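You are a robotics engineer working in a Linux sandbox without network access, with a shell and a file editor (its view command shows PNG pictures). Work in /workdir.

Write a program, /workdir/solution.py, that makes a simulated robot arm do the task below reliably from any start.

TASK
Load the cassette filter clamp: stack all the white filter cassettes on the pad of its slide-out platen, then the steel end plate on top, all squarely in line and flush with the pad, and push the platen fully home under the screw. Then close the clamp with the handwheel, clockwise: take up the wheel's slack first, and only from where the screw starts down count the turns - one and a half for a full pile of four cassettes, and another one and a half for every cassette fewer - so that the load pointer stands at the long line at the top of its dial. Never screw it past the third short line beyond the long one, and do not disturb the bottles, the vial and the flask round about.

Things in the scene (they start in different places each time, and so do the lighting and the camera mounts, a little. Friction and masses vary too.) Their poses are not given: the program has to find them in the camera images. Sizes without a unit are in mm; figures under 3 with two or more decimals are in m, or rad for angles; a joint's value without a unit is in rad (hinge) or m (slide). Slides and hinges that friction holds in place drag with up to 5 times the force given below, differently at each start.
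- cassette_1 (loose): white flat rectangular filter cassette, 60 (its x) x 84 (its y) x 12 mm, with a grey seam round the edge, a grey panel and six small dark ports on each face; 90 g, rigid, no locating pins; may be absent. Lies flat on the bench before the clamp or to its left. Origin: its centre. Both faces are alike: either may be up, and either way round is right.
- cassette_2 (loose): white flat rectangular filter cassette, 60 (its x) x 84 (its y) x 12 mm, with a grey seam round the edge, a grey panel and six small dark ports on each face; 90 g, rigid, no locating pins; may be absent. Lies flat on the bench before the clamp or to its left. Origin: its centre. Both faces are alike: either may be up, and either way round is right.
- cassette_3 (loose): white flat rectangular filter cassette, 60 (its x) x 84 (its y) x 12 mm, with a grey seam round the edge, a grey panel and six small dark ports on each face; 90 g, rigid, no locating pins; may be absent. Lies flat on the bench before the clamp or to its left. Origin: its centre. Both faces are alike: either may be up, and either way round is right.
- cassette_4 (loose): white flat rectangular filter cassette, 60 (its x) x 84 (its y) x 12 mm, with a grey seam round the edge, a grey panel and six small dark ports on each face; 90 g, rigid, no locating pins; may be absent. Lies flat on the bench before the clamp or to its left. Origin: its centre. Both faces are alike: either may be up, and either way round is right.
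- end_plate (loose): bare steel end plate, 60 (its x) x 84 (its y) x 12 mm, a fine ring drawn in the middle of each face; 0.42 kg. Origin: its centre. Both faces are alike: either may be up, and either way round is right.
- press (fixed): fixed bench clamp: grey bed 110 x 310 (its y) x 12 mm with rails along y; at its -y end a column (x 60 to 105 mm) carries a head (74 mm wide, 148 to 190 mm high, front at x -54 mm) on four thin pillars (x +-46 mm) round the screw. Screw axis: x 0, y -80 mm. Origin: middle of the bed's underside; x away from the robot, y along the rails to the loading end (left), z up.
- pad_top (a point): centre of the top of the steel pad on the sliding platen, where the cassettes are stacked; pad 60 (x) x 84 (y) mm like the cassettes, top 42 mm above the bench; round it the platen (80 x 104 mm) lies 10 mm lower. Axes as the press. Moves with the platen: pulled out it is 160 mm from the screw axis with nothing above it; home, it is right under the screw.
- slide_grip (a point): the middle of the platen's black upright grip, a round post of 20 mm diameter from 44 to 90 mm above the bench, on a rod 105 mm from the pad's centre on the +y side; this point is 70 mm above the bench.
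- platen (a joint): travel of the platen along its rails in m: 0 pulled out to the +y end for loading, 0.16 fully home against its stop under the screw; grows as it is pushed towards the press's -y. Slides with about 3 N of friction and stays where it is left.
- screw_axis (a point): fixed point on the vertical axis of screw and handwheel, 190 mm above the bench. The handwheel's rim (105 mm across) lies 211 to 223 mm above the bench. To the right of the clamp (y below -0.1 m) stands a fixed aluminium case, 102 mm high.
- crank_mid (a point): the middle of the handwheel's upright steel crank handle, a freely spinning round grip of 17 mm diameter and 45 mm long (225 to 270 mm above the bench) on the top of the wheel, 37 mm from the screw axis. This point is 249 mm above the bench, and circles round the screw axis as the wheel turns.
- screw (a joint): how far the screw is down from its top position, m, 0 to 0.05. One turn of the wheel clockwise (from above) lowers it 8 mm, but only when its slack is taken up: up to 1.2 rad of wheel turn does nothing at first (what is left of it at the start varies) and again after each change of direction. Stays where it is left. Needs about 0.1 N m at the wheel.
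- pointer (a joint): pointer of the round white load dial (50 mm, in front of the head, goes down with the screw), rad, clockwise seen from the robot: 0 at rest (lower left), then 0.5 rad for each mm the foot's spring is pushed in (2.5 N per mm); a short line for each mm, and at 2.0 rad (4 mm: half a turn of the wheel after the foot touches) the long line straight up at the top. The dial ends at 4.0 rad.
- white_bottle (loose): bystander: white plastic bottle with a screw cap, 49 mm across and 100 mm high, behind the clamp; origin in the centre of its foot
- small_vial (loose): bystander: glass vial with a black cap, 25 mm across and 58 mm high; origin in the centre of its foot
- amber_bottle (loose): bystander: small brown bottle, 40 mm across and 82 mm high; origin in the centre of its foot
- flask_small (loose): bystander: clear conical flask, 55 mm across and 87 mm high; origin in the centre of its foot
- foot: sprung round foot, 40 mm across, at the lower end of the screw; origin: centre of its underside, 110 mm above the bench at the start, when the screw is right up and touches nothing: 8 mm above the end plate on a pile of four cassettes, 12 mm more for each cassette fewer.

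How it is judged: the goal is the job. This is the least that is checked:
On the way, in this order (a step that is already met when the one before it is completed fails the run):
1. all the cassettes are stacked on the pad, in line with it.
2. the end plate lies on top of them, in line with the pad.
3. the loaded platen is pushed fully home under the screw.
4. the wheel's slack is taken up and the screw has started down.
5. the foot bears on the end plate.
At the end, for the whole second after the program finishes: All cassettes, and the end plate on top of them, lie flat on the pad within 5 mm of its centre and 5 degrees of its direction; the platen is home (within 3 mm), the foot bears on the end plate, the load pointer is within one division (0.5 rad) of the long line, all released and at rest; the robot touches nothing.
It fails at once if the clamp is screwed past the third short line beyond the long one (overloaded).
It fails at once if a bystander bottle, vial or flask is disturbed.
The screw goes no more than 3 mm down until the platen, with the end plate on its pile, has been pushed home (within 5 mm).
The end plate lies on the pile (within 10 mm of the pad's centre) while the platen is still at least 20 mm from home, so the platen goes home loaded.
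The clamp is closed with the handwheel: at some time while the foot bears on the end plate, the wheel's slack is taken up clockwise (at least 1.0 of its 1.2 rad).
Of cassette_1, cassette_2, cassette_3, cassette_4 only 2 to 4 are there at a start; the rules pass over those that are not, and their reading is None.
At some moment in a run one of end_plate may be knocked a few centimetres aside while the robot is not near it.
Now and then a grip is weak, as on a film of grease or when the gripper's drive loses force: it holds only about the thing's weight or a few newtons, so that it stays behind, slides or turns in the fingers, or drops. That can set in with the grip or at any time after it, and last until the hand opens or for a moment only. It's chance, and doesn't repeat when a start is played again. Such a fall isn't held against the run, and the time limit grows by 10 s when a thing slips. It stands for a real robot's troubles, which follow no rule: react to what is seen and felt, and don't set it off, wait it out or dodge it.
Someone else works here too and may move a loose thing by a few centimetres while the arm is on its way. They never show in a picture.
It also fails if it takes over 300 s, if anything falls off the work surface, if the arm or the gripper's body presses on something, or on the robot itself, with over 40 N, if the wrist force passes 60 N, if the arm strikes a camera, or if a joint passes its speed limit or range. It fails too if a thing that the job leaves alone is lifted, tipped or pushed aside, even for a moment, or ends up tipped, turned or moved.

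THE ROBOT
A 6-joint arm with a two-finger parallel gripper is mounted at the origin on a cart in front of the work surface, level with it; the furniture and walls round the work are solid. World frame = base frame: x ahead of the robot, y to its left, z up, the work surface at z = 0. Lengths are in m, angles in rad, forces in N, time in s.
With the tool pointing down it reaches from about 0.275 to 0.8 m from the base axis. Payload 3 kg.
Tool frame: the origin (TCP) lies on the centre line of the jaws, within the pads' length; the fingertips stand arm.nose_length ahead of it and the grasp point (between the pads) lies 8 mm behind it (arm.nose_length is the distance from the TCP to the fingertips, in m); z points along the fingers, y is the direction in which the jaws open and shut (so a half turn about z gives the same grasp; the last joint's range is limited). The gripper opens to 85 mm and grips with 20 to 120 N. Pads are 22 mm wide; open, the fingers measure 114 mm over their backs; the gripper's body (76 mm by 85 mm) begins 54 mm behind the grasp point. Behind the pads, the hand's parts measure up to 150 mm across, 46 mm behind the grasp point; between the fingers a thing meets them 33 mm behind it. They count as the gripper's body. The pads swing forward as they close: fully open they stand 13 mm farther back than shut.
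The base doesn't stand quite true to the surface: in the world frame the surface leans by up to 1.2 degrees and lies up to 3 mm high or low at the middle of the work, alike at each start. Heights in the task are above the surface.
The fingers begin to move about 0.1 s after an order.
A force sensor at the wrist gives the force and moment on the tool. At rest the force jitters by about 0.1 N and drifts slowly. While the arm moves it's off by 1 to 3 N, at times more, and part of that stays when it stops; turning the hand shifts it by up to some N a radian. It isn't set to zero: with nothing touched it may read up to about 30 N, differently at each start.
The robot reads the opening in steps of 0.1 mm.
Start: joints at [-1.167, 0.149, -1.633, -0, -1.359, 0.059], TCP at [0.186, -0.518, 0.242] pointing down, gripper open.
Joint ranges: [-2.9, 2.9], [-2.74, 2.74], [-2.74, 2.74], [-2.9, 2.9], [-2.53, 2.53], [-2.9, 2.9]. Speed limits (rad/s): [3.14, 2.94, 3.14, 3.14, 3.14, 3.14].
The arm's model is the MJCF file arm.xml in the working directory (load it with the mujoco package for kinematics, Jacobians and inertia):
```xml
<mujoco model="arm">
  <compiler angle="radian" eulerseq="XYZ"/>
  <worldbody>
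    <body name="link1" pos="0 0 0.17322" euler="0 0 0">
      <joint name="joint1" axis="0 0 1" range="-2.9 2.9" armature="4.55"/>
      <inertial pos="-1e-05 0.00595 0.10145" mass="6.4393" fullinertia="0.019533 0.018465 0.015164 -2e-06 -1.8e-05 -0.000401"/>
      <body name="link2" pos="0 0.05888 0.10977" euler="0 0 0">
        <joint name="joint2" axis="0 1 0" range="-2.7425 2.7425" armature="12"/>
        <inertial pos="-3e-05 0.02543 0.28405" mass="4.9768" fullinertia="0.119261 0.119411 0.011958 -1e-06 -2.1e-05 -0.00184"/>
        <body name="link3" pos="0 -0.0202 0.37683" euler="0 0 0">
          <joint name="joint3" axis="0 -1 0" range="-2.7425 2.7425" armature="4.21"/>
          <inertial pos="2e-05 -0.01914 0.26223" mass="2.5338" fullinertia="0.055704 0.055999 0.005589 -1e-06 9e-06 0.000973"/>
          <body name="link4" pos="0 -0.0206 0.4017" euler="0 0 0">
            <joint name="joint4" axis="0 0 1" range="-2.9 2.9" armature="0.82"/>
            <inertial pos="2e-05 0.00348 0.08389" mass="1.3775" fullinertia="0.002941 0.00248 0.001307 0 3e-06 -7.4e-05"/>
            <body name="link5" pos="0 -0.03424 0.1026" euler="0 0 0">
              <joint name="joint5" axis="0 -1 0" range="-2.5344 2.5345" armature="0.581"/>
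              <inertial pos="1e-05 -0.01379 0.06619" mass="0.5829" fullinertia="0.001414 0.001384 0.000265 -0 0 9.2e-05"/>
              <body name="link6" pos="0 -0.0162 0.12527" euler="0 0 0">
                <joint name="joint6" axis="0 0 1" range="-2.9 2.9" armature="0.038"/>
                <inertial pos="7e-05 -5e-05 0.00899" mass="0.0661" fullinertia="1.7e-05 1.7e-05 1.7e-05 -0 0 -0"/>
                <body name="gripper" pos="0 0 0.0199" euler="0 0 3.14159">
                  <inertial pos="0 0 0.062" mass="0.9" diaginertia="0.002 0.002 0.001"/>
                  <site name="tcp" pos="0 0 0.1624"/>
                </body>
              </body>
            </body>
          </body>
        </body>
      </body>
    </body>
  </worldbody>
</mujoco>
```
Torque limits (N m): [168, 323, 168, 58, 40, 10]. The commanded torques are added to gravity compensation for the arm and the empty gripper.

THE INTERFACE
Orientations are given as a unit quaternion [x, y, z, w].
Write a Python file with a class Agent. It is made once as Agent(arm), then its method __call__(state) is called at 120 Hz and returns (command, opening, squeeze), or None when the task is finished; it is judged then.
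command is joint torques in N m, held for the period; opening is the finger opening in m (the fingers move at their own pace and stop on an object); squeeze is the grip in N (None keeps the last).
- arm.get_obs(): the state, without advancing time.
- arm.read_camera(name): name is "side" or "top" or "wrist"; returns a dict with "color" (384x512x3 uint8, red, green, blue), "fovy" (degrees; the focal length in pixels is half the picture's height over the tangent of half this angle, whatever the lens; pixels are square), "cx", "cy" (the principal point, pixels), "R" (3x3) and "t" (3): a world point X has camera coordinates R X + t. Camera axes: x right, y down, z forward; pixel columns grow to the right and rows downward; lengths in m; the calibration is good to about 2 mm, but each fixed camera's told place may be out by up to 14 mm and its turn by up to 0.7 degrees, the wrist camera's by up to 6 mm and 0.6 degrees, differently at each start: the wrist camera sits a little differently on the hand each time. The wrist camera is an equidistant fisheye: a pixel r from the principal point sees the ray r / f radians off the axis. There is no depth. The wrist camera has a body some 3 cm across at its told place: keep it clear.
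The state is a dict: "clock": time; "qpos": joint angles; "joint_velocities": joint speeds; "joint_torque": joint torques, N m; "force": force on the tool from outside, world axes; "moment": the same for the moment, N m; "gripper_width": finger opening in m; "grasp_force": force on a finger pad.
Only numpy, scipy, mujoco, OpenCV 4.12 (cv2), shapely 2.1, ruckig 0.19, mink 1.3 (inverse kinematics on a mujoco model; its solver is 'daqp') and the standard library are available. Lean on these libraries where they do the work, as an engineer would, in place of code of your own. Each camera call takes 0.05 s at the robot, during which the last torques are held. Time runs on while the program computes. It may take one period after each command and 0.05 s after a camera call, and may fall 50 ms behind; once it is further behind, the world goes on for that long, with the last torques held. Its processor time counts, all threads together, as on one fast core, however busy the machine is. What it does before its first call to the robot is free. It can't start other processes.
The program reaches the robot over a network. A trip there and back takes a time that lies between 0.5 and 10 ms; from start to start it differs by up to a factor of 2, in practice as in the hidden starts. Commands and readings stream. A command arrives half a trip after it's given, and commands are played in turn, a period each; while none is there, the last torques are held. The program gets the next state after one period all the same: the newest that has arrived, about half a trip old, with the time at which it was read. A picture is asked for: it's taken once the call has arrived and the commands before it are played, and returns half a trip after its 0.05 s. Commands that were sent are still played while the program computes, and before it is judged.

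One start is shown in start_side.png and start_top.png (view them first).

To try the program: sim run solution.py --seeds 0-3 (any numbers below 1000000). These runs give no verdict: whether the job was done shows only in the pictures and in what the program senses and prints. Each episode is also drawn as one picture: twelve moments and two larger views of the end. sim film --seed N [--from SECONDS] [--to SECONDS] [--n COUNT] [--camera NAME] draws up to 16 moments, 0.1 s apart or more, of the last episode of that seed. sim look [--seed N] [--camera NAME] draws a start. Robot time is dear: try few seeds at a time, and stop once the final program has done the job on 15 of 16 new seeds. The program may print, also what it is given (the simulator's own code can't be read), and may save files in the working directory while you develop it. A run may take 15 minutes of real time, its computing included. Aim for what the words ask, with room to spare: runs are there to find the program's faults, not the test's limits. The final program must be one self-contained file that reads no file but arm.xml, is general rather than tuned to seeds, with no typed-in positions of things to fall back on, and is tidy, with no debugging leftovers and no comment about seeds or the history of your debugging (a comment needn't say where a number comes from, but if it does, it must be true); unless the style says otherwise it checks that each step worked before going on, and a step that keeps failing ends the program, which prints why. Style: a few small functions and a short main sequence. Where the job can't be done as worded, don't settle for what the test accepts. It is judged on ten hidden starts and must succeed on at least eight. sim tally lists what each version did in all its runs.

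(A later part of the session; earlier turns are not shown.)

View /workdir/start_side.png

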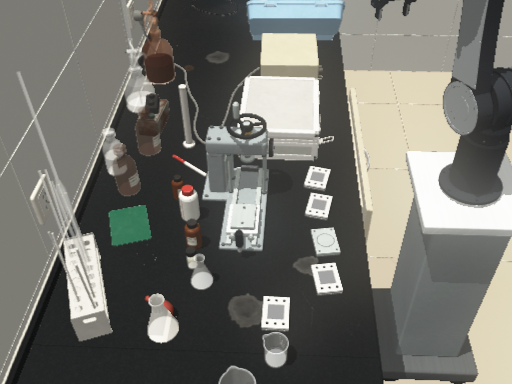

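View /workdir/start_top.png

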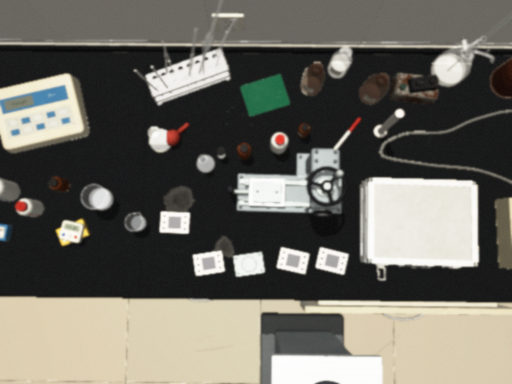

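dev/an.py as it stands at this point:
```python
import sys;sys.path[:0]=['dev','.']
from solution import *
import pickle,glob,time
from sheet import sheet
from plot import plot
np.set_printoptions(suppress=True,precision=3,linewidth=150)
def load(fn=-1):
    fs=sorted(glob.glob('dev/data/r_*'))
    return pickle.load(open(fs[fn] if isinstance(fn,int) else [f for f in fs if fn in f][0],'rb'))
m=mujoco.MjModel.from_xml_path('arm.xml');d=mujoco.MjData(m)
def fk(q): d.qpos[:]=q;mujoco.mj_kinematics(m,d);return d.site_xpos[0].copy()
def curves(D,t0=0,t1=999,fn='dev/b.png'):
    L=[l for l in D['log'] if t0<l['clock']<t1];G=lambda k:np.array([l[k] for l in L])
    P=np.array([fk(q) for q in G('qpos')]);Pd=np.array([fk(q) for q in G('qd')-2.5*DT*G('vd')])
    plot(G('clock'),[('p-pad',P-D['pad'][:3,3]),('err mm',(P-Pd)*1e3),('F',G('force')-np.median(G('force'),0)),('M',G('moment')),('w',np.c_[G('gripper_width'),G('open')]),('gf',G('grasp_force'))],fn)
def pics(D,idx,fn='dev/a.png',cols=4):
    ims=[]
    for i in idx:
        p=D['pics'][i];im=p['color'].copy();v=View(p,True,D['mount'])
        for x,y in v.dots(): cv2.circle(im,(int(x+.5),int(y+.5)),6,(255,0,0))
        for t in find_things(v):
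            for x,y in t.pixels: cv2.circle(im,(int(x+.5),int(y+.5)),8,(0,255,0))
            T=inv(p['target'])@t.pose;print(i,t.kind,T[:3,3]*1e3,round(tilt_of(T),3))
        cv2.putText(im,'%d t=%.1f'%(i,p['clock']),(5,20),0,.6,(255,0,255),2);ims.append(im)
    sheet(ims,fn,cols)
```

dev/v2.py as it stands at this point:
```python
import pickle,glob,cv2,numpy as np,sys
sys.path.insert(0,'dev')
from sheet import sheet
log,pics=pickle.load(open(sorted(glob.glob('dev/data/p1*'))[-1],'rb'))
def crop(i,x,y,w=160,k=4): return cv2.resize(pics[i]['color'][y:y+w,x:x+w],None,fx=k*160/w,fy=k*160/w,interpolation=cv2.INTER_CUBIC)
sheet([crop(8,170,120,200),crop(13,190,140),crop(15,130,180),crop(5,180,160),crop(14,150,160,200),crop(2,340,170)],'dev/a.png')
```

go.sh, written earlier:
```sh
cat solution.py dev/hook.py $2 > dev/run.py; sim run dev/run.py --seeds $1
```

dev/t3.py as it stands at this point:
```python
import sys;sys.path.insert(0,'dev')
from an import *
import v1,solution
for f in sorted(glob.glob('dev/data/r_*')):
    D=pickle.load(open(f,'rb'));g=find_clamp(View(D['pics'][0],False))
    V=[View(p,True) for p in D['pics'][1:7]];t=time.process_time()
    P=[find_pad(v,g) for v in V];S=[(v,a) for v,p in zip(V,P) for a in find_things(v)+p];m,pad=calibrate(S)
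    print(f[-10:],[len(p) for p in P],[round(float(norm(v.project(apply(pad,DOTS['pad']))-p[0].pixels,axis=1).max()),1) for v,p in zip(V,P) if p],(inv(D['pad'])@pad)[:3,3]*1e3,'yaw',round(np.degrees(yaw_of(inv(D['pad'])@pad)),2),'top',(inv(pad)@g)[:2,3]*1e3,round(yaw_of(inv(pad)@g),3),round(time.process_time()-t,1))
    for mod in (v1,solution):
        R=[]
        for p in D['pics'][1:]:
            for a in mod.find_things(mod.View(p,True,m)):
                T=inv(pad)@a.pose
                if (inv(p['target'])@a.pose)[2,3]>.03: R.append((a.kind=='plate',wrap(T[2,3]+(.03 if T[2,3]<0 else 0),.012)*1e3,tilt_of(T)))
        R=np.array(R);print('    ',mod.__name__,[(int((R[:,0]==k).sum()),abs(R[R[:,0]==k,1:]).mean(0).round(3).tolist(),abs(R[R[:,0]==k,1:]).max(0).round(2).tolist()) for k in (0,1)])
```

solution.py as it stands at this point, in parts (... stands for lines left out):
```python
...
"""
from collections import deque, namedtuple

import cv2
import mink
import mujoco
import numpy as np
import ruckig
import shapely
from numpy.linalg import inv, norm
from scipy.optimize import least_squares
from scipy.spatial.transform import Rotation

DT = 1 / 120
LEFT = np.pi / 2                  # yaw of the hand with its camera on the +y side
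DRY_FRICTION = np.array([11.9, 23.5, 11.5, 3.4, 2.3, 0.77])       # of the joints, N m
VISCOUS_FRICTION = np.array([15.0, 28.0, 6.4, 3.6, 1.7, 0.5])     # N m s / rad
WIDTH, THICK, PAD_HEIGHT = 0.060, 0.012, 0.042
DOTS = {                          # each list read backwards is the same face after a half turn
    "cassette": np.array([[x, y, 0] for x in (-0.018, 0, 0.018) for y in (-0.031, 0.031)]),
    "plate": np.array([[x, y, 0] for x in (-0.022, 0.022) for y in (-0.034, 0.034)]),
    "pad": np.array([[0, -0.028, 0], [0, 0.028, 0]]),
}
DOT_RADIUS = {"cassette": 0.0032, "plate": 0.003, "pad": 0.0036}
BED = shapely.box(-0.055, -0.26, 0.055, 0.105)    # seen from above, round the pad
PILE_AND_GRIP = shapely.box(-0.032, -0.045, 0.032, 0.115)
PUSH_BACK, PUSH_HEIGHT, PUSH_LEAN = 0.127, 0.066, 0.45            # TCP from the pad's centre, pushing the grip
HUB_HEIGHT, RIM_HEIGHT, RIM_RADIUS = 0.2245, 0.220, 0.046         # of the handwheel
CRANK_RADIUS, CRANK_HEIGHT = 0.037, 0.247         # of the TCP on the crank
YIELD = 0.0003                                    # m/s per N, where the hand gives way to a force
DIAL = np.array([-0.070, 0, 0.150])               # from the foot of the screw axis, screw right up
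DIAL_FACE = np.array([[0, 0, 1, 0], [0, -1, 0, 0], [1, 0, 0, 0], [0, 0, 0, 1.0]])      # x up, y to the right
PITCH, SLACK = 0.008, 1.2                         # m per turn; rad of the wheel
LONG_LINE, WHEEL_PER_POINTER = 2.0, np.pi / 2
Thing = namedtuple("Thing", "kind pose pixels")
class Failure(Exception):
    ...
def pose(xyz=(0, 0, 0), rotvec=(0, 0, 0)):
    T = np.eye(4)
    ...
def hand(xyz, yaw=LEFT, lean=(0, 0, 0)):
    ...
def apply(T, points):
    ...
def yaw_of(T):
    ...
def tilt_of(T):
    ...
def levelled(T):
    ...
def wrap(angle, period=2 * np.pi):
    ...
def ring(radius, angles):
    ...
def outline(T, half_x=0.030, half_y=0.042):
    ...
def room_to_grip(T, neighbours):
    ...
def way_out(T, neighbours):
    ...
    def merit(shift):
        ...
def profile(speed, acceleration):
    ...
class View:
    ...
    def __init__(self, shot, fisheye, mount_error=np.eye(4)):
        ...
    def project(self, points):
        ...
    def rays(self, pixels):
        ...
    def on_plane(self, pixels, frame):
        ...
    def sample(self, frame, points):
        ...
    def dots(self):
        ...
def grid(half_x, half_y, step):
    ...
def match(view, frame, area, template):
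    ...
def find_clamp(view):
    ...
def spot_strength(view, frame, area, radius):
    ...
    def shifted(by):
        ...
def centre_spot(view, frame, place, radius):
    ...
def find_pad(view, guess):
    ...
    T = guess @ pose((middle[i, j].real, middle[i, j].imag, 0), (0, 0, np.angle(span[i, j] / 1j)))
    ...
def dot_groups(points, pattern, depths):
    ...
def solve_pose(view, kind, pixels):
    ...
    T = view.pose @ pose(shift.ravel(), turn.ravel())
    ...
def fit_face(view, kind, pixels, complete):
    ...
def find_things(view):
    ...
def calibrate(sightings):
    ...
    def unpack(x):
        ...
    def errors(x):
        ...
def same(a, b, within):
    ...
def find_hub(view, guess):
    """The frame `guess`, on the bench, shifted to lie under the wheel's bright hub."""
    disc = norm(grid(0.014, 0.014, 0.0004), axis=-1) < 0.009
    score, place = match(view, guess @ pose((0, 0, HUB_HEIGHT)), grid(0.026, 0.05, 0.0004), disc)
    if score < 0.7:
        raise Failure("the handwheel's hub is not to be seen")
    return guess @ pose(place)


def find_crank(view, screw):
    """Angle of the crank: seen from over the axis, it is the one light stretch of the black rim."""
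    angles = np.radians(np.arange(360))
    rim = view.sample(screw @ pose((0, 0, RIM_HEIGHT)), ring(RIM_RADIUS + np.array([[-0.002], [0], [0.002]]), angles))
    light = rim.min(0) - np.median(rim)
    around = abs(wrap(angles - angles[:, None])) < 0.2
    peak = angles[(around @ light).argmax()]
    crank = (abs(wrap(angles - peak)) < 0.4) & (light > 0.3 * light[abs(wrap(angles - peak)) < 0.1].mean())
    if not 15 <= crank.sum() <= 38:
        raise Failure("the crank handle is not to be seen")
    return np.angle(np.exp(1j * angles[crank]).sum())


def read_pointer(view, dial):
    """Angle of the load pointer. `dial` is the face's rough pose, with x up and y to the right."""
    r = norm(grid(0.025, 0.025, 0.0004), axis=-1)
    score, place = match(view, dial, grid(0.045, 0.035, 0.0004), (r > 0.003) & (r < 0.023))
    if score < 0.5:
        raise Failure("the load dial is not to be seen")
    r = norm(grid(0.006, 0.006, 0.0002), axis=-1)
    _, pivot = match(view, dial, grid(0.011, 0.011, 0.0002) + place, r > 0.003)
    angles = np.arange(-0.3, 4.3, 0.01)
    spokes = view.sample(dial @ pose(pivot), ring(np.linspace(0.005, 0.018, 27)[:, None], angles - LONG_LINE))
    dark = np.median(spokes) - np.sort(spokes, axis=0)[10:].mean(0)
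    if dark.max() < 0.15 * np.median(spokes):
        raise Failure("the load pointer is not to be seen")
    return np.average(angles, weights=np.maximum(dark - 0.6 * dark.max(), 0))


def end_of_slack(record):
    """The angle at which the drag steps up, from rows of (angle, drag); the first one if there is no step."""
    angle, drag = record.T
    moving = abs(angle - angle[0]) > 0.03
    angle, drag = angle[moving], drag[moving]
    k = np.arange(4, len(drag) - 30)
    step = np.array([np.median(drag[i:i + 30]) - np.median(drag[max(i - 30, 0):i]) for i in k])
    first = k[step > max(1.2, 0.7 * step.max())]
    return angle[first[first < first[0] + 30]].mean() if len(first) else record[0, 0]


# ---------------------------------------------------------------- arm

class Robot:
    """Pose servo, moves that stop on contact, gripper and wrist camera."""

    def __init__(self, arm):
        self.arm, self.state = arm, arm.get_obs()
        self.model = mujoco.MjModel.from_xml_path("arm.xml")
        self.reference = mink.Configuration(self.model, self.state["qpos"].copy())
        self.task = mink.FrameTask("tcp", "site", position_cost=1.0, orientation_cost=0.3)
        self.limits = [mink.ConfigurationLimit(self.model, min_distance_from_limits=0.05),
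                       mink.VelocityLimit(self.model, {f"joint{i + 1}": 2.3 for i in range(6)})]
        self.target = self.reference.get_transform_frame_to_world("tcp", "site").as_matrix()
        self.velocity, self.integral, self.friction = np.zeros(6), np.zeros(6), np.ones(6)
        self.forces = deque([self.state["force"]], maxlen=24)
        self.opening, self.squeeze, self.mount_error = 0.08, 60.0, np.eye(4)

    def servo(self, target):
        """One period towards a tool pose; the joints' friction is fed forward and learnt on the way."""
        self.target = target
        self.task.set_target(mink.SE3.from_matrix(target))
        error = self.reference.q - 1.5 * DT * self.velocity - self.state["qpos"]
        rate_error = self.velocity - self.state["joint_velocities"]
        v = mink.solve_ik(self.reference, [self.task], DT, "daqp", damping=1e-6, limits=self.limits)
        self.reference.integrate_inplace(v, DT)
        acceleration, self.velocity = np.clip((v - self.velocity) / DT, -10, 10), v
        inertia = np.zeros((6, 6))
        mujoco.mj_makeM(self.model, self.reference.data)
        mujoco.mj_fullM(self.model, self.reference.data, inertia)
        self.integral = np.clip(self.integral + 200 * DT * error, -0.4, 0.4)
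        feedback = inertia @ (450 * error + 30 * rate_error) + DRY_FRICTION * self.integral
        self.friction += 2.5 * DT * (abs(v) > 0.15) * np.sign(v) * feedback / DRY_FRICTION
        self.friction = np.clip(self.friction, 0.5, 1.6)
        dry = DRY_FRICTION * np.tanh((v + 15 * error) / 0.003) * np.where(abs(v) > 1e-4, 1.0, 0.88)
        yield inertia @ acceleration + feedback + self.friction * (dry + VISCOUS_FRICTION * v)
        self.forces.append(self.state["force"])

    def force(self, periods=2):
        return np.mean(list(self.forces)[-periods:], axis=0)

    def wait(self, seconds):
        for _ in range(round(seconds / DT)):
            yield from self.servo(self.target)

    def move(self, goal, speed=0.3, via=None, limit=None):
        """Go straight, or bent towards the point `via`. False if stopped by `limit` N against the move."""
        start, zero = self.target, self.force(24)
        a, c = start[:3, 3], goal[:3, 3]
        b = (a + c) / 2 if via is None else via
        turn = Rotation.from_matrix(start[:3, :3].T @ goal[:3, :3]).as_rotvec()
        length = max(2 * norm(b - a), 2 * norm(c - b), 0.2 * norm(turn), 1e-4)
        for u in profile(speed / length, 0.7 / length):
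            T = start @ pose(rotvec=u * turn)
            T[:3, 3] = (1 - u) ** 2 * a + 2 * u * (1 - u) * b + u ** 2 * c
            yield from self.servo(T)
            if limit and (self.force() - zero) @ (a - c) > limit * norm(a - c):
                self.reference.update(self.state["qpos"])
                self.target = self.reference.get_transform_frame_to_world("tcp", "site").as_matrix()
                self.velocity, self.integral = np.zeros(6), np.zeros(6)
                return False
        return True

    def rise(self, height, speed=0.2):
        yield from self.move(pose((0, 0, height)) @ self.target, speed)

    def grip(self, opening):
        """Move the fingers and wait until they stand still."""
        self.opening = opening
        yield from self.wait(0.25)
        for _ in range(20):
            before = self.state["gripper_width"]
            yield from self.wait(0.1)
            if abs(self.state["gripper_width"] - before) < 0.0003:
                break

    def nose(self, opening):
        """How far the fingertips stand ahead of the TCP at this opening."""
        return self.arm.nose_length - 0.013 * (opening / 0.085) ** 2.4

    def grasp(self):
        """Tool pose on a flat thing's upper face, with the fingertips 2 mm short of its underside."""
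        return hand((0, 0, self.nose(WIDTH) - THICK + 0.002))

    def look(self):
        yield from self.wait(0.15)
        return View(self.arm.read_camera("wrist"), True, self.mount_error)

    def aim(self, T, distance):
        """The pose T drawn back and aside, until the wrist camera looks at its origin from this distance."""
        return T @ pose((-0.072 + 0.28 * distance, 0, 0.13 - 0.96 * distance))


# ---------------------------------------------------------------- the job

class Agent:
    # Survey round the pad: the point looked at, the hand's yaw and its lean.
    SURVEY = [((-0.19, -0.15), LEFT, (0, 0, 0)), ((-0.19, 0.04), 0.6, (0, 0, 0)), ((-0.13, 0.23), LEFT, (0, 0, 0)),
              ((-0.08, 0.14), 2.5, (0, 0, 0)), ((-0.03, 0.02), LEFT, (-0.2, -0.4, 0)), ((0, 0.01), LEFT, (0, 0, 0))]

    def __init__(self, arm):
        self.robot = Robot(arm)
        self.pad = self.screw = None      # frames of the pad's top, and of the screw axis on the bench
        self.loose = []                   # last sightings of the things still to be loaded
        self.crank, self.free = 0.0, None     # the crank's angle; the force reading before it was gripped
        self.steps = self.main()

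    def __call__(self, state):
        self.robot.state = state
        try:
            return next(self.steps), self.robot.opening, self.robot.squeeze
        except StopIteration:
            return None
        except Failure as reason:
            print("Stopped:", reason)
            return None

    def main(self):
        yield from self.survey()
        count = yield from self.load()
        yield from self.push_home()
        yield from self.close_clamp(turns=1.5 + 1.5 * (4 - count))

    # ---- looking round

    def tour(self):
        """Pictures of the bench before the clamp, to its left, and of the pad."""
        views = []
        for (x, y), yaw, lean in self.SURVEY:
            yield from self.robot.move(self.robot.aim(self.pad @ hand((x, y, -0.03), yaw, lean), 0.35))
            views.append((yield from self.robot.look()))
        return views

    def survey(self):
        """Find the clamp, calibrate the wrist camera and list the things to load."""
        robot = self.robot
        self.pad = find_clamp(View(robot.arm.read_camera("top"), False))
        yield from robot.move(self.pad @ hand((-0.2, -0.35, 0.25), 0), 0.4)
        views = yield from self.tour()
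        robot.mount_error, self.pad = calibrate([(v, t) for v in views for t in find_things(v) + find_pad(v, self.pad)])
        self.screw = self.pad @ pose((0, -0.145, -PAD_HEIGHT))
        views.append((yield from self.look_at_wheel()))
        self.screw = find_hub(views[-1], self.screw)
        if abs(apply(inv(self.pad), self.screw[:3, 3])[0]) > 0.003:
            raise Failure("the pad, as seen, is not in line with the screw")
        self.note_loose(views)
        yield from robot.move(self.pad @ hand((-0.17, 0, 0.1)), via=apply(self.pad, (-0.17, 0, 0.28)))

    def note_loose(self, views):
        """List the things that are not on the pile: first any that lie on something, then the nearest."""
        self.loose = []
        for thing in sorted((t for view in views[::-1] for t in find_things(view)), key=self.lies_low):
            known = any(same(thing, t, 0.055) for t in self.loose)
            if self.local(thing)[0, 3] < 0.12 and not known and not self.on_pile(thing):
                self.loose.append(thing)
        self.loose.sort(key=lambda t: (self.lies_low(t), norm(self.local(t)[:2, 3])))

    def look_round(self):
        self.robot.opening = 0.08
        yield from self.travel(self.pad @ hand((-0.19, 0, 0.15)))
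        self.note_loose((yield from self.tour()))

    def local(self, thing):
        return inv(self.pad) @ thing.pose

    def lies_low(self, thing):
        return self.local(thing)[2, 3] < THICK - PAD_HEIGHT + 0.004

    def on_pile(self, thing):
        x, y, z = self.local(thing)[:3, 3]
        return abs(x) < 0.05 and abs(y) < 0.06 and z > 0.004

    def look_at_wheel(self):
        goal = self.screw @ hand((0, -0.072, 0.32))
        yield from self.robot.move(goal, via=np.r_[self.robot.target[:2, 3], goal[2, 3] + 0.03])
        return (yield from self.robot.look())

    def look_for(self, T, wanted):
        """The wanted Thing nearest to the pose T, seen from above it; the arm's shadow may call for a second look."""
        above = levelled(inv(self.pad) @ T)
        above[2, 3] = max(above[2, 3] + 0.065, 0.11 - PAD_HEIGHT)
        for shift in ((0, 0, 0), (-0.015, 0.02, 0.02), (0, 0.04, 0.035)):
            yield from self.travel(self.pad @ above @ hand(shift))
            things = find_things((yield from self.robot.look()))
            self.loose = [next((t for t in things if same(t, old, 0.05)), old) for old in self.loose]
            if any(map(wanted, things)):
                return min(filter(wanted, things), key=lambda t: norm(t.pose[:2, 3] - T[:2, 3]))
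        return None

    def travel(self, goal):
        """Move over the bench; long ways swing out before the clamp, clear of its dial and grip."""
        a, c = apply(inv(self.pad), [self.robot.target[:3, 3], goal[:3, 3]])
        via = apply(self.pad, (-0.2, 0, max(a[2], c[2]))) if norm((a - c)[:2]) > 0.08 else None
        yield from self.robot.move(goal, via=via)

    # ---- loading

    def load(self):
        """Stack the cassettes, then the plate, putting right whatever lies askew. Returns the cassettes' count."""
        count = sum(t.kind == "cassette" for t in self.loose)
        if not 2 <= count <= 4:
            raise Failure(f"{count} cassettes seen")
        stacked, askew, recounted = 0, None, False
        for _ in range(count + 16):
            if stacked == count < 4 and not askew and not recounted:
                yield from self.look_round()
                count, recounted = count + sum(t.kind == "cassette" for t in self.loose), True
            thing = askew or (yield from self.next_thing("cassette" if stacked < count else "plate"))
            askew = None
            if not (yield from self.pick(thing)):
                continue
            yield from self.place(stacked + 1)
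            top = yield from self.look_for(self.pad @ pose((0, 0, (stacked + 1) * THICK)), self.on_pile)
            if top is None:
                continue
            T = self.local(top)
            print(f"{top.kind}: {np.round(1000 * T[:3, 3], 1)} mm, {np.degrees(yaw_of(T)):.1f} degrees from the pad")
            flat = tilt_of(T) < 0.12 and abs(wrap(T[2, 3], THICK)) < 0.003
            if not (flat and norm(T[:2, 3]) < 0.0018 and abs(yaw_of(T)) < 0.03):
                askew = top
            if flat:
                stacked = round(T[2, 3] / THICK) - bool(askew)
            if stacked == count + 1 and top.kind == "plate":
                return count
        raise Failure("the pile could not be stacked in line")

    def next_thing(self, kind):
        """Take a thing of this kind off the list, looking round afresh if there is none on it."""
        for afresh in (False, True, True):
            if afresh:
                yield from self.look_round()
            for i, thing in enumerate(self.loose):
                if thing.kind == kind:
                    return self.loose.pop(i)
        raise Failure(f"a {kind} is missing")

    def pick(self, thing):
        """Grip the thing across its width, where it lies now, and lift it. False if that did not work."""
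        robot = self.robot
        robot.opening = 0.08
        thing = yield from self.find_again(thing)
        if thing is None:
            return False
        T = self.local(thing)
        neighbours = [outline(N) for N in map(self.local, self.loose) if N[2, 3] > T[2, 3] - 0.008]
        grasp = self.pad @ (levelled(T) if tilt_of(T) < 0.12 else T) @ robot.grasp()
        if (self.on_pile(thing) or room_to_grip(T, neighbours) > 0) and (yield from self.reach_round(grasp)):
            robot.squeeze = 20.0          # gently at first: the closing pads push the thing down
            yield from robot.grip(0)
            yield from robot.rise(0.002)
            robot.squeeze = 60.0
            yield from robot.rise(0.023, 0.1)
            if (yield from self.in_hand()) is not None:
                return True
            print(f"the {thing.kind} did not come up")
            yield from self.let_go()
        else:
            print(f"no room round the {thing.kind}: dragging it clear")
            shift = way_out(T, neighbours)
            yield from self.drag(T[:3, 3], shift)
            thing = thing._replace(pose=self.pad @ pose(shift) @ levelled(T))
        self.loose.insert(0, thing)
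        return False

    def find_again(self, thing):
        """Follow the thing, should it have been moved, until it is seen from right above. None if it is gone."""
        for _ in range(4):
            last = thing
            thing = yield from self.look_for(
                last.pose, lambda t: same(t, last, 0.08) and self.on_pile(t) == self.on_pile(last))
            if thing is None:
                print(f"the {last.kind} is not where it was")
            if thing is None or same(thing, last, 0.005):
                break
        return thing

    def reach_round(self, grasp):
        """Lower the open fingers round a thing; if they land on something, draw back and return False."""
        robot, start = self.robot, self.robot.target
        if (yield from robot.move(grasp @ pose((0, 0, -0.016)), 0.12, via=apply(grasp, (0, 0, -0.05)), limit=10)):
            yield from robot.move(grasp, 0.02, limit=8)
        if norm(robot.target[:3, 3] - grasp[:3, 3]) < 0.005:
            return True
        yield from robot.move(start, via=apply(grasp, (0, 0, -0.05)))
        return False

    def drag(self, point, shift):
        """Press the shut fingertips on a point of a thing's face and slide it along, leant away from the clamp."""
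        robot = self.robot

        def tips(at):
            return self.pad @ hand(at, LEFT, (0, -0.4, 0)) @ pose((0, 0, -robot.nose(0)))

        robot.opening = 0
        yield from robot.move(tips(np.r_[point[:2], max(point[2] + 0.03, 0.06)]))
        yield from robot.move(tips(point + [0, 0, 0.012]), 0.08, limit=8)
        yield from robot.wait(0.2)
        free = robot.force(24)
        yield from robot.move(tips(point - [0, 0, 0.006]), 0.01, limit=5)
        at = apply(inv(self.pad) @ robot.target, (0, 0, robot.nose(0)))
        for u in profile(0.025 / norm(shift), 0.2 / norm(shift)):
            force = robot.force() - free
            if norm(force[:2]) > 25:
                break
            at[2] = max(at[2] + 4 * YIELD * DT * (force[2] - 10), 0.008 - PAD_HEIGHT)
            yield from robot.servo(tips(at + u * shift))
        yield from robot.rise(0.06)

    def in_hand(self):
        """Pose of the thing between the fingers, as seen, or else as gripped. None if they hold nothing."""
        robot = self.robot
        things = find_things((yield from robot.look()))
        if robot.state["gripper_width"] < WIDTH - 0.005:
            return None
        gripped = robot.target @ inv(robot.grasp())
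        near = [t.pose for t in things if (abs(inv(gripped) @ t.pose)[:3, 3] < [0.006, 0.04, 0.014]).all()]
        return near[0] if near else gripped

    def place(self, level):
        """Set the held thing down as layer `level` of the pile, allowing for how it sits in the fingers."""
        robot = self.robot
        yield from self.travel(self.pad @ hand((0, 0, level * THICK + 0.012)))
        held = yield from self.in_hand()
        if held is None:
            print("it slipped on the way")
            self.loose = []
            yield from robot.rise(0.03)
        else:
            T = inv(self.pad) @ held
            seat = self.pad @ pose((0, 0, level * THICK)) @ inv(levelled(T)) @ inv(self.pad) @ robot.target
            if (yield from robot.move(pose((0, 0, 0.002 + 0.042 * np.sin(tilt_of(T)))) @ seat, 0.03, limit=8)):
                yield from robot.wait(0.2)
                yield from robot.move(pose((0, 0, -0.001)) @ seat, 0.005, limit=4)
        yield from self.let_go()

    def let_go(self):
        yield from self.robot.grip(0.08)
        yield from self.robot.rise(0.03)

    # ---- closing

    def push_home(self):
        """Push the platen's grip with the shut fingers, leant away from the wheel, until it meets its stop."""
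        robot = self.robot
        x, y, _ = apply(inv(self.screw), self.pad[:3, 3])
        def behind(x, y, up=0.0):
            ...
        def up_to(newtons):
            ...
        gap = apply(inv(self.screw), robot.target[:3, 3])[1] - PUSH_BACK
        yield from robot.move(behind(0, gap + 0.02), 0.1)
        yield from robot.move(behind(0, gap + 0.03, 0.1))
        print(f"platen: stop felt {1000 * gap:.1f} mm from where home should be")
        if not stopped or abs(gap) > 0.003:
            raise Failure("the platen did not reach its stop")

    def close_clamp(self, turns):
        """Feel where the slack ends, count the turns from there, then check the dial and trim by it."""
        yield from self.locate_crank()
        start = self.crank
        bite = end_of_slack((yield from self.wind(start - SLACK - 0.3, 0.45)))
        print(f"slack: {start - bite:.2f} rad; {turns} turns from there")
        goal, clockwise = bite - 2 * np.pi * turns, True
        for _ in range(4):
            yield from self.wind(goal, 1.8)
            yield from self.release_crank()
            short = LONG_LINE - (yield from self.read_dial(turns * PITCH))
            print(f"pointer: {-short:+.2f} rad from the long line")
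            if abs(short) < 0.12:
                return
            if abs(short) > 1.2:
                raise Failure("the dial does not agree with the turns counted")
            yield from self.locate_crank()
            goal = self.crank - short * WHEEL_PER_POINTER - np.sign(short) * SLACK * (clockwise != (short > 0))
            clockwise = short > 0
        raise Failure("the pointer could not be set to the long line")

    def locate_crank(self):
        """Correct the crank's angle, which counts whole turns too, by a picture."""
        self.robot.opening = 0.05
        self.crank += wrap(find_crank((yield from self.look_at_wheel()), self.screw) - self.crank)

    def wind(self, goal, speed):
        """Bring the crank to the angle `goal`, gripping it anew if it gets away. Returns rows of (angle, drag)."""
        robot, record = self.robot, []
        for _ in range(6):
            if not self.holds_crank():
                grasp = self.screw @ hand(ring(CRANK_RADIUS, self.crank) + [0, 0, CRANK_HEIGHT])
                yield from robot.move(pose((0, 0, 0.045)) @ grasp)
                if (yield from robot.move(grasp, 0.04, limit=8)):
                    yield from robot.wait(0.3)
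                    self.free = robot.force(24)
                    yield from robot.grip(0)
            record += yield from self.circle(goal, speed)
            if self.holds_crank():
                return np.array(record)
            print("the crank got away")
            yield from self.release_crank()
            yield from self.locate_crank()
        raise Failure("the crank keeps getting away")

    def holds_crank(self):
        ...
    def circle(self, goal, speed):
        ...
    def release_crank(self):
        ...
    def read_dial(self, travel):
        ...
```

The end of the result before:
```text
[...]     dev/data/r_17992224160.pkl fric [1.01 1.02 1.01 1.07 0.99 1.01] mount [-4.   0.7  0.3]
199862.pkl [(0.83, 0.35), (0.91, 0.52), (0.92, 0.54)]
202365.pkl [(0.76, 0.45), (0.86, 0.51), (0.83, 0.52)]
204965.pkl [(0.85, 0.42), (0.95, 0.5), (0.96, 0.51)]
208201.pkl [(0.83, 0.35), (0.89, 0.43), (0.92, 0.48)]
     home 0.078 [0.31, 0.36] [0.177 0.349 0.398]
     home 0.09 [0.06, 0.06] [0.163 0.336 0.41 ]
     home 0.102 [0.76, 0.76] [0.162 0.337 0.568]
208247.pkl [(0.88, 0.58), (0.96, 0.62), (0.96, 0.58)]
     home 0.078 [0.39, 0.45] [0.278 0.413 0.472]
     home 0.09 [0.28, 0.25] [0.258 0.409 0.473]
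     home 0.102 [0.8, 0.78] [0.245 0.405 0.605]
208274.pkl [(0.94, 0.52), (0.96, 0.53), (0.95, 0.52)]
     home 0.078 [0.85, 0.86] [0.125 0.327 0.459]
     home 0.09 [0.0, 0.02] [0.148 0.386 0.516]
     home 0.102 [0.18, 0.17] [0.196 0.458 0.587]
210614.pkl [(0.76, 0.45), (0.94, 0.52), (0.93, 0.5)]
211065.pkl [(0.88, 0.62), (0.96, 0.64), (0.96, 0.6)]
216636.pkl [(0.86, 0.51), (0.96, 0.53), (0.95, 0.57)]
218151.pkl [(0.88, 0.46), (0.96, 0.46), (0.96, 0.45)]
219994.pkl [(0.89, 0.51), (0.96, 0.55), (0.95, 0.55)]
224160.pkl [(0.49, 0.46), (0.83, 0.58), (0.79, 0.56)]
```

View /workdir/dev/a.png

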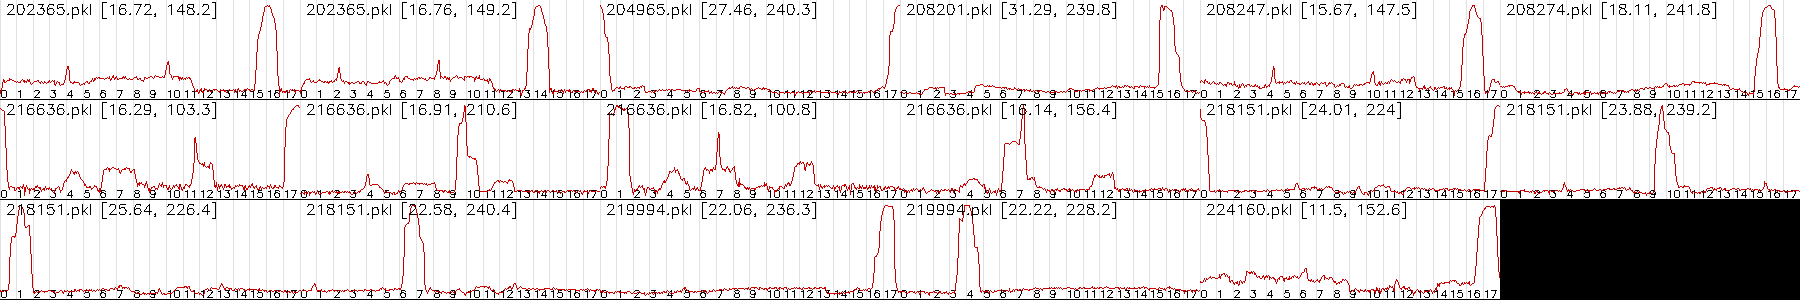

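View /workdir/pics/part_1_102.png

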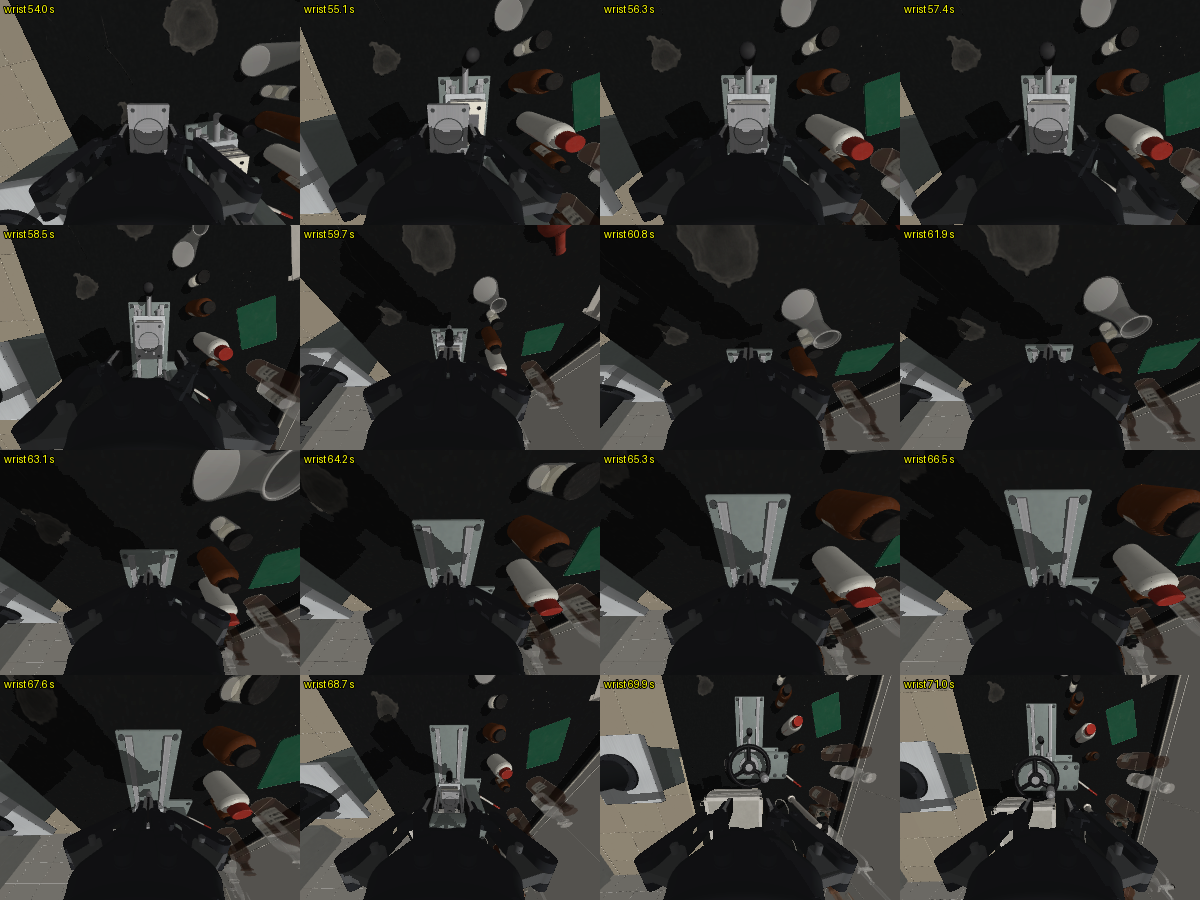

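```bash
cd /workdir; cp solution.py dev/v2.py; python - <<'E'
s=open('solution.py').read()
def rep(a,b):
    global s
    assert a in s,a
    s=s.replace(a,b)
def between(a,b,new):
    global s
    i=s.index(a);j=s.index(b,i);s=s[:i]+new+s[j:]
rep("disc = norm(grid(0.014, 0.014, 0.0004), axis=-1) < 0.009","disc = norm(grid(0.011, 0.011, 0.0004), axis=-1) < 0.009")
rep('''grid(0.026, 0.05, 0.0004), disc)
    if score < 0.7:''','''grid(0.016, 0.04, 0.0004), disc)
    if score < 0.6:''')
rep("light = rim.min(0) - np.median(rim)","light = np.minimum(rim.min(0) - np.median(rim), 80)")
rep("(light > 0.3 * light[","(light > 0.45 * light[")
rep("if not 15 <= crank.sum() <= 38:","if not 12 <= crank.sum() <= 42:")
rep('''def read_pointer(''','''def plate_shows(view, frame):
    """Whether the two holes at the end plate's +y end are where they belong if its upper face is at the frame."""
    area = grid(0.032, 0.012, 0.0004) + [0, 0.034, 0]
    strength = spot_strength(view, frame, area, DOT_RADIUS["plate"])
    return np.mean([strength[norm(area - hole, axis=-1) < 0.003].max() for hole in DOTS["plate"][1::2]]) > 0.56


def read_pointer(''')
between("PUSH_BACK, PUSH_HEIGHT, PUSH_LEAN =","HUB_HEIGHT",'''TRAVEL, LEAN = 0.160, (-0.45, 0, 0)               # of the platen; of the hand at its grip, away from the wheel
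PUSH, PULL = (0, 0.127, 0.066), (0, 0.105, 0.072)                 # TCP behind the grip, and round it
''')
between("    def main(self):","    # ---- looking round",'''    def main(self):
        yield from self.survey()
        for tries_left in (2, 1, 0):
            yield from self.load()
            yield from self.push_home()
            yield from self.locate_crank()
            if (yield from self.plate_in_line()):
                break
            if not tries_left:
                raise Failure("the end plate does not stay in line under the screw")
            yield from self.pull_out()
        yield from self.close_clamp(turns=1.5 + 1.5 * (4 - self.count))
        if not (yield from self.plate_in_line()):
            raise Failure("the clamp is closed, but the end plate is no longer seen in line")
        print("done")

''')
rep('''        self.crank, self.free = 0.0, None     # the crank's angle; the force reading before it was gripped
''','''        self.count, self.stacked = 0, 0   # cassettes in all; layers of the pile that lie in line
        self.crank, self.free = 0.0, None             # the crank's angle; the force reading before it was gripped
''')
rep('''        self.note_loose(views)
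        yield from robot.move(self.pad''','''        self.note_loose(views)
        self.count = sum(t.kind == "cassette" for t in self.loose)
        if not 2 <= self.count <= 4:
            raise Failure(f"{self.count} cassettes seen")
        yield from robot.move(self.pad''')
between("    def look_at_wheel","    def look_for",'''    def over_wheel(self, goal):
        """Move to a pose above the wheel, rising first."""
        yield from self.robot.move(goal, via=np.r_[self.robot.target[:2, 3], 0.35])

    def look_at_wheel(self):
        yield from self.over_wheel(self.screw @ hand((0, -0.072, 0.32)))
        return (yield from self.robot.look())

''')
between("    def load(self):","    def pick(",'''    def load(self):
        """Stack the cassettes, then the plate, putting right whatever lies askew."""
        recounted = self.stacked > 0
        askew = (yield from self.inspect_pile(self.stacked)) if self.stacked else None
        for _ in range(22):
            if self.stacked > self.count and not askew:
                return
            if self.stacked == self.count < 4 and not askew and not recounted:
                yield from self.look_round()
                self.count, recounted = self.count + sum(t.kind == "cassette" for t in self.loose), True
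            thing = askew or (yield from self.next_thing("cassette" if self.stacked < self.count else "plate"))
            askew = None
            if not (yield from self.pick(thing)):
                continue
            seat = pose((0, 0, (self.stacked + 1) * THICK))
            if self.stacked and self.on_pile(thing) and norm(self.local(thing)[:2, 3]) > 0.006:
                seat = self.spare_place()             # what shifted it so far may have shifted the layer below
                self.loose.insert(0, thing._replace(pose=self.pad @ seat))
            yield from self.place(seat)
            askew = yield from self.inspect_pile(self.stacked + 1)
        raise Failure("the pile could not be stacked in line")

    def inspect_pile(self, layers):
        """Count the layers by the height of the top one, and return that one if it lies askew."""
        top = yield from self.look_for(self.pad @ pose((0, 0, layers * THICK)), self.on_pile)
        if top is None:
            self.stacked = min(self.stacked, self.count)
            return None
        T = self.local(top)
        offset, turn = norm(T[:2, 3]), abs(yaw_of(T))
        print(f"{top.kind} on top: {1000 * T[2, 3]:.0f} mm high, {1000 * offset:.1f} mm and {turn:.3f} rad out of line")
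        flat = tilt_of(T) < 0.12 and abs(wrap(T[2, 3], THICK)) < 0.003
        in_line = flat and offset < 0.0018 and turn < 0.03
        self.stacked = round(T[2, 3] / THICK) - (not in_line) if flat else min(self.stacked, layers - 1)
        return None if in_line else top

    def spare_place(self):
        """A clear place on the bench before the clamp, in the pad's frame."""
        T = pose((-0.17, 0.03, THICK - PAD_HEIGHT))
        return pose(way_out(T, [outline(self.local(t)) for t in self.loose])) @ T

    def next_thing(self, kind):
        """Take a thing of this kind off the list, looking round afresh if there is none on it."""
        for afresh in (False, True, True):
            if afresh:
                yield from self.look_round()
            for i, thing in enumerate(self.loose):
                if thing.kind == kind:
                    return self.loose.pop(i)
        raise Failure(f"a {kind} is missing")

''')
between("    def place(self","    def let_go",'''    def place(self, seat):
        """Set the held thing down at a pose in the pad's frame, allowing for how it sits in the fingers."""
        robot = self.robot
        yield from self.travel(self.pad @ seat @ hand((0, 0, 0.012)))
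        held = yield from self.in_hand()
        if held is None:
            print("it slipped on the way")
            self.loose = []
            yield from robot.rise(0.03)
        else:
            T = inv(self.pad) @ held
            goal = self.pad @ seat @ inv(levelled(T)) @ inv(self.pad) @ robot.target
            if (yield from robot.move(pose((0, 0, 0.002 + 0.042 * np.sin(tilt_of(T)))) @ goal, 0.03, limit=8)):
                yield from robot.wait(0.2)
                yield from robot.move(pose((0, 0, -0.001)) @ goal, 0.005, limit=4)
        yield from self.let_go()

''')
between("    # ---- closing","    def close_clamp",'''    # ---- the platen

    def at_grip(self, offset, y, up=0.0):
        """Pose of the hand at the platen's grip when the pad is `y` from the screw."""
        x = apply(inv(self.screw), self.pad[:3, 3])[0] * y / TRAVEL
        return self.screw @ hand(np.add(offset, (x, y, up)), LEFT, LEAN)

    def slide(self, offset, start, stop):
        """Slide the platen until it will go no farther. True if that is at the stop."""
        robot, way = self.robot, np.sign(stop - start)
        yield from robot.wait(0.2)
        free = robot.force(24)
        for y, speed in ((start + 0.005 * way, 0.02), (stop - 0.005 * way, 0.05), (stop + 0.01 * way, 0.005)):
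            drag = way * (free - robot.force(24)) @ self.screw[:3, 1]
            stopped = not (yield from robot.move(self.at_grip(offset, y), speed, limit=max(26 - drag, 2)))
            yield from robot.wait(0 if stopped else 0.15)
            if stopped:
                break
        gap = apply(inv(self.screw), robot.target[:3, 3])[1] - offset[1] - stop
        print(f"platen: {'stopped' if stopped else 'not stopped'} {1000 * abs(gap):.1f} mm from the end of its travel")
        return stopped and abs(gap) < 0.003

    def push_home(self):
        """Push the platen's grip with the shut fingers until the platen meets its stop."""
        robot, y = self.robot, apply(inv(self.screw), self.pad[:3, 3])[1]
        robot.opening = 0
        yield from robot.move(self.at_grip(PUSH, y + 0.012, 0.08))
        yield from robot.move(self.at_grip(PUSH, y + 0.012), 0.1, limit=10)
        home = yield from self.slide(PUSH, y, 0)
        yield from robot.move(pose(0.02 * self.screw[:3, 1]) @ robot.target, 0.1)
        yield from robot.rise(0.1)
        if not home:
            raise Failure("the platen did not reach its stop")

    def pull_out(self):
        """Pull the platen out to its outer stop, which tells where the pad is under the pile."""
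        robot = self.robot
        self.pad = self.pad @ pose((0, TRAVEL - apply(inv(self.screw), self.pad[:3, 3])[1], 0))
        for _ in range(3):
            robot.opening = 0.05
            yield from robot.move(self.at_grip(PULL, 0.03, 0.06))
            yield from robot.move(self.at_grip(PULL, 0), 0.05, limit=10)
            yield from robot.grip(0)
            out = yield from self.slide(PULL, 0, TRAVEL)
            yield from self.let_go()
            yield from robot.rise(0.05)
            if out:
                return
            yield from self.push_home()
        raise Failure("the platen could not be pulled out")

    def plate_in_line(self):
        """Look in under the head at the end plate, a second time from aside if it is not clear."""
        robot, top = self.robot, PAD_HEIGHT + (self.count + 1) * THICK
        robot.opening = 0.08
        for lean in (LEAN, (-0.5, -0.15, 0)):
            goal = robot.aim(self.screw @ hand((0, 0.034, top), LEFT, lean), 0.31)
            x, _, z = apply(inv(self.screw), robot.target[:3, 3])
            yield from robot.move(goal, via=apply(self.screw, (x, 0.14, z)))
            if plate_shows((yield from robot.look()), self.screw @ pose((0, 0, top))):
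                return True
        print("the end plate is out of line under the screw")
        return False

    # ---- the wheel

''')
rep('''        yield from self.locate_crank()
        start = self.crank
''','''        start = self.crank
''')
rep('''        self.robot.opening = 0.05
        self.crank +=''','''        self.crank +=''')
rep('''                yield from robot.move(pose((0, 0, 0.045)) @ grasp)
''','''                robot.opening = 0.05
                yield from self.over_wheel(pose((0, 0, 0.045)) @ grasp)
''')
rep('''        self.crank += wrap(''','''        self.robot.opening = 0.05
        self.crank += wrap(''')
rep("import ruckig\n","import ruckig\n")
open('solution.py','w').write(s)
E
awk 'length>120' solution.py; python -c "
import sys;sys.path.insert(0,'dev')
from an import *
import v2
for f in sorted(glob.glob('dev/data/r_*')):
    D=pickle.load(open(f,'rb'))
    if D['screw'] is None: continue
    v=View(D['pics'][7],True,D['mount']);sc=find_hub(v,D['pad']@pose((0,-.145,-.042)));o=[(inv(D['screw'])@sc)[:2,3]*1e3]
    for p in D['pics'][7:]:
        T=inv(D['screw'])@p['target'];v=View(p,True,D['mount'])
        if abs(T[2,3]-.32)<.002 and abs(T[1,3]+.072)<.002: o.append(round(find_crank(v,sc)-v2.find_crank(v,sc),3))
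        if .09<T[1,3]<.14 and T[2,3]>.2 and abs(T[0,3])<.003 and tilt_of(T)>.4: o.append([bool(plate_shows(v,sc@pose((0,0,t)))) for t in (.078,.09,.102)])
    print(o)
" && sh dev/go.sh 102 && sh dev/go.sh 105
```

```text
[array([0.4, 0.2])]
[array([0. , 0.6]), np.float64(-0.009), np.float64(0.0)]
[array([-0. , -0.2]), np.float64(0.009)]
[array([-0.4, -0.2]), [False, False, True], np.float64(0.009)]
[array([0. , 0.2]), [False, False, True], np.float64(0.0)]
[array([-0. , -0.2]), [True, False, False], np.float64(-0.009)]
[array([0.8, 0.8])]
[array([0. , 0.4])]
[array([0., 0.]), np.float64(0.0), np.float64(0.0), np.float64(0.009), np.float64(-0.009)]
[array([0.4, 0. ]), np.float64(-0.009), np.float64(0.0), np.float64(0.009), np.float64(0.0)]
[array([ 0., -0.]), np.float64(-0.009), np.float64(-0.009)]
[array([ 0.4, -5.2]), np.float64(0.0)]
seed 102: ran (151.07 s, 1.45 s of it while the program computed)
  peaks (forces smoothed over 0.04 s; joint_speed as a share of its limit): {'wrist_N': 25.6, 'joint_speed': 0.63}; upsets: ['cassette_1 was moved 26 mm at 4.6 s', 'end_plate knocked at 69.0 s']
  printed:
    cassette on top: 12 mm high, 0.2 mm and 0.000 rad out of line
    cassette on top: 24 mm high, 0.2 mm and 0.000 rad out of line
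    plate on top: 36 mm high, 0.6 mm and 0.000 rad out of line
    platen: stopped 0.1 mm from the end of its travel
    the end plate is out of line under the screw
    platen: stopped 0.5 mm from the end of its travel
    plate on top: 36 mm high, 8.4 mm and 0.049 rad out of line
    cassette on top: 24 mm high, 0.2 mm and 0.000 rad out of line
    plate on top: 36 mm high, 0.4 mm and 0.001 rad out of line
    platen: stopped 0.1 mm from the end of its travel
    slack: 0.72 rad; 4.5 turns from there
    pointer: -0.03 rad from the long line
    done
    dev/data/r_17992226705.pkl fric [1.03 1.03 0.99 1.09 1.02 1.01] mount [ 2.4  3.6 -5.3]
    pad [0.6194 0.1846 0.0402] [-0.001   0.0057] in screw [ -0.4 160.   42. ]
seed 102 drawn, picture: /workdir/pics/film_26_102.png
1 run
seed 105: ran (108.97 s, 1.25 s of it while the program computed)
  peaks (forces smoothed over 0.04 s; joint_speed as a share of its limit): {'wrist_N': 26.08, 'joint_speed': 0.63}; upsets: ['cassette_1 was moved 29 mm at 15.9 s', 'end_plate knocked at 50.5 s']
  printed:
    cassette on top: 12 mm high, 0.1 mm and 0.000 rad out of line
    cassette on top: 24 mm high, 0.2 mm and 0.000 rad out of line
    cassette on top: 36 mm high, 0.3 mm and 0.001 rad out of line
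    plate on top: 48 mm high, 0.5 mm and 0.002 rad out of line
    platen: stopped 0.1 mm from the end of its travel
    slack: 1.09 rad; 3.0 turns from there
    pointer: -0.03 rad from the long line
    done
    dev/data/r_17992228277.pkl fric [1.03 1.03 0.99 1.09 1.03 1.01] mount [-4.   0.6  0.2]
    pad [0.6284 0.1952 0.0402] [-0.0002  0.0065] in screw [ -0.4 150.2  42. ]
seed 105 drawn, picture: /workdir/pics/film_27_105.png
1 run
```

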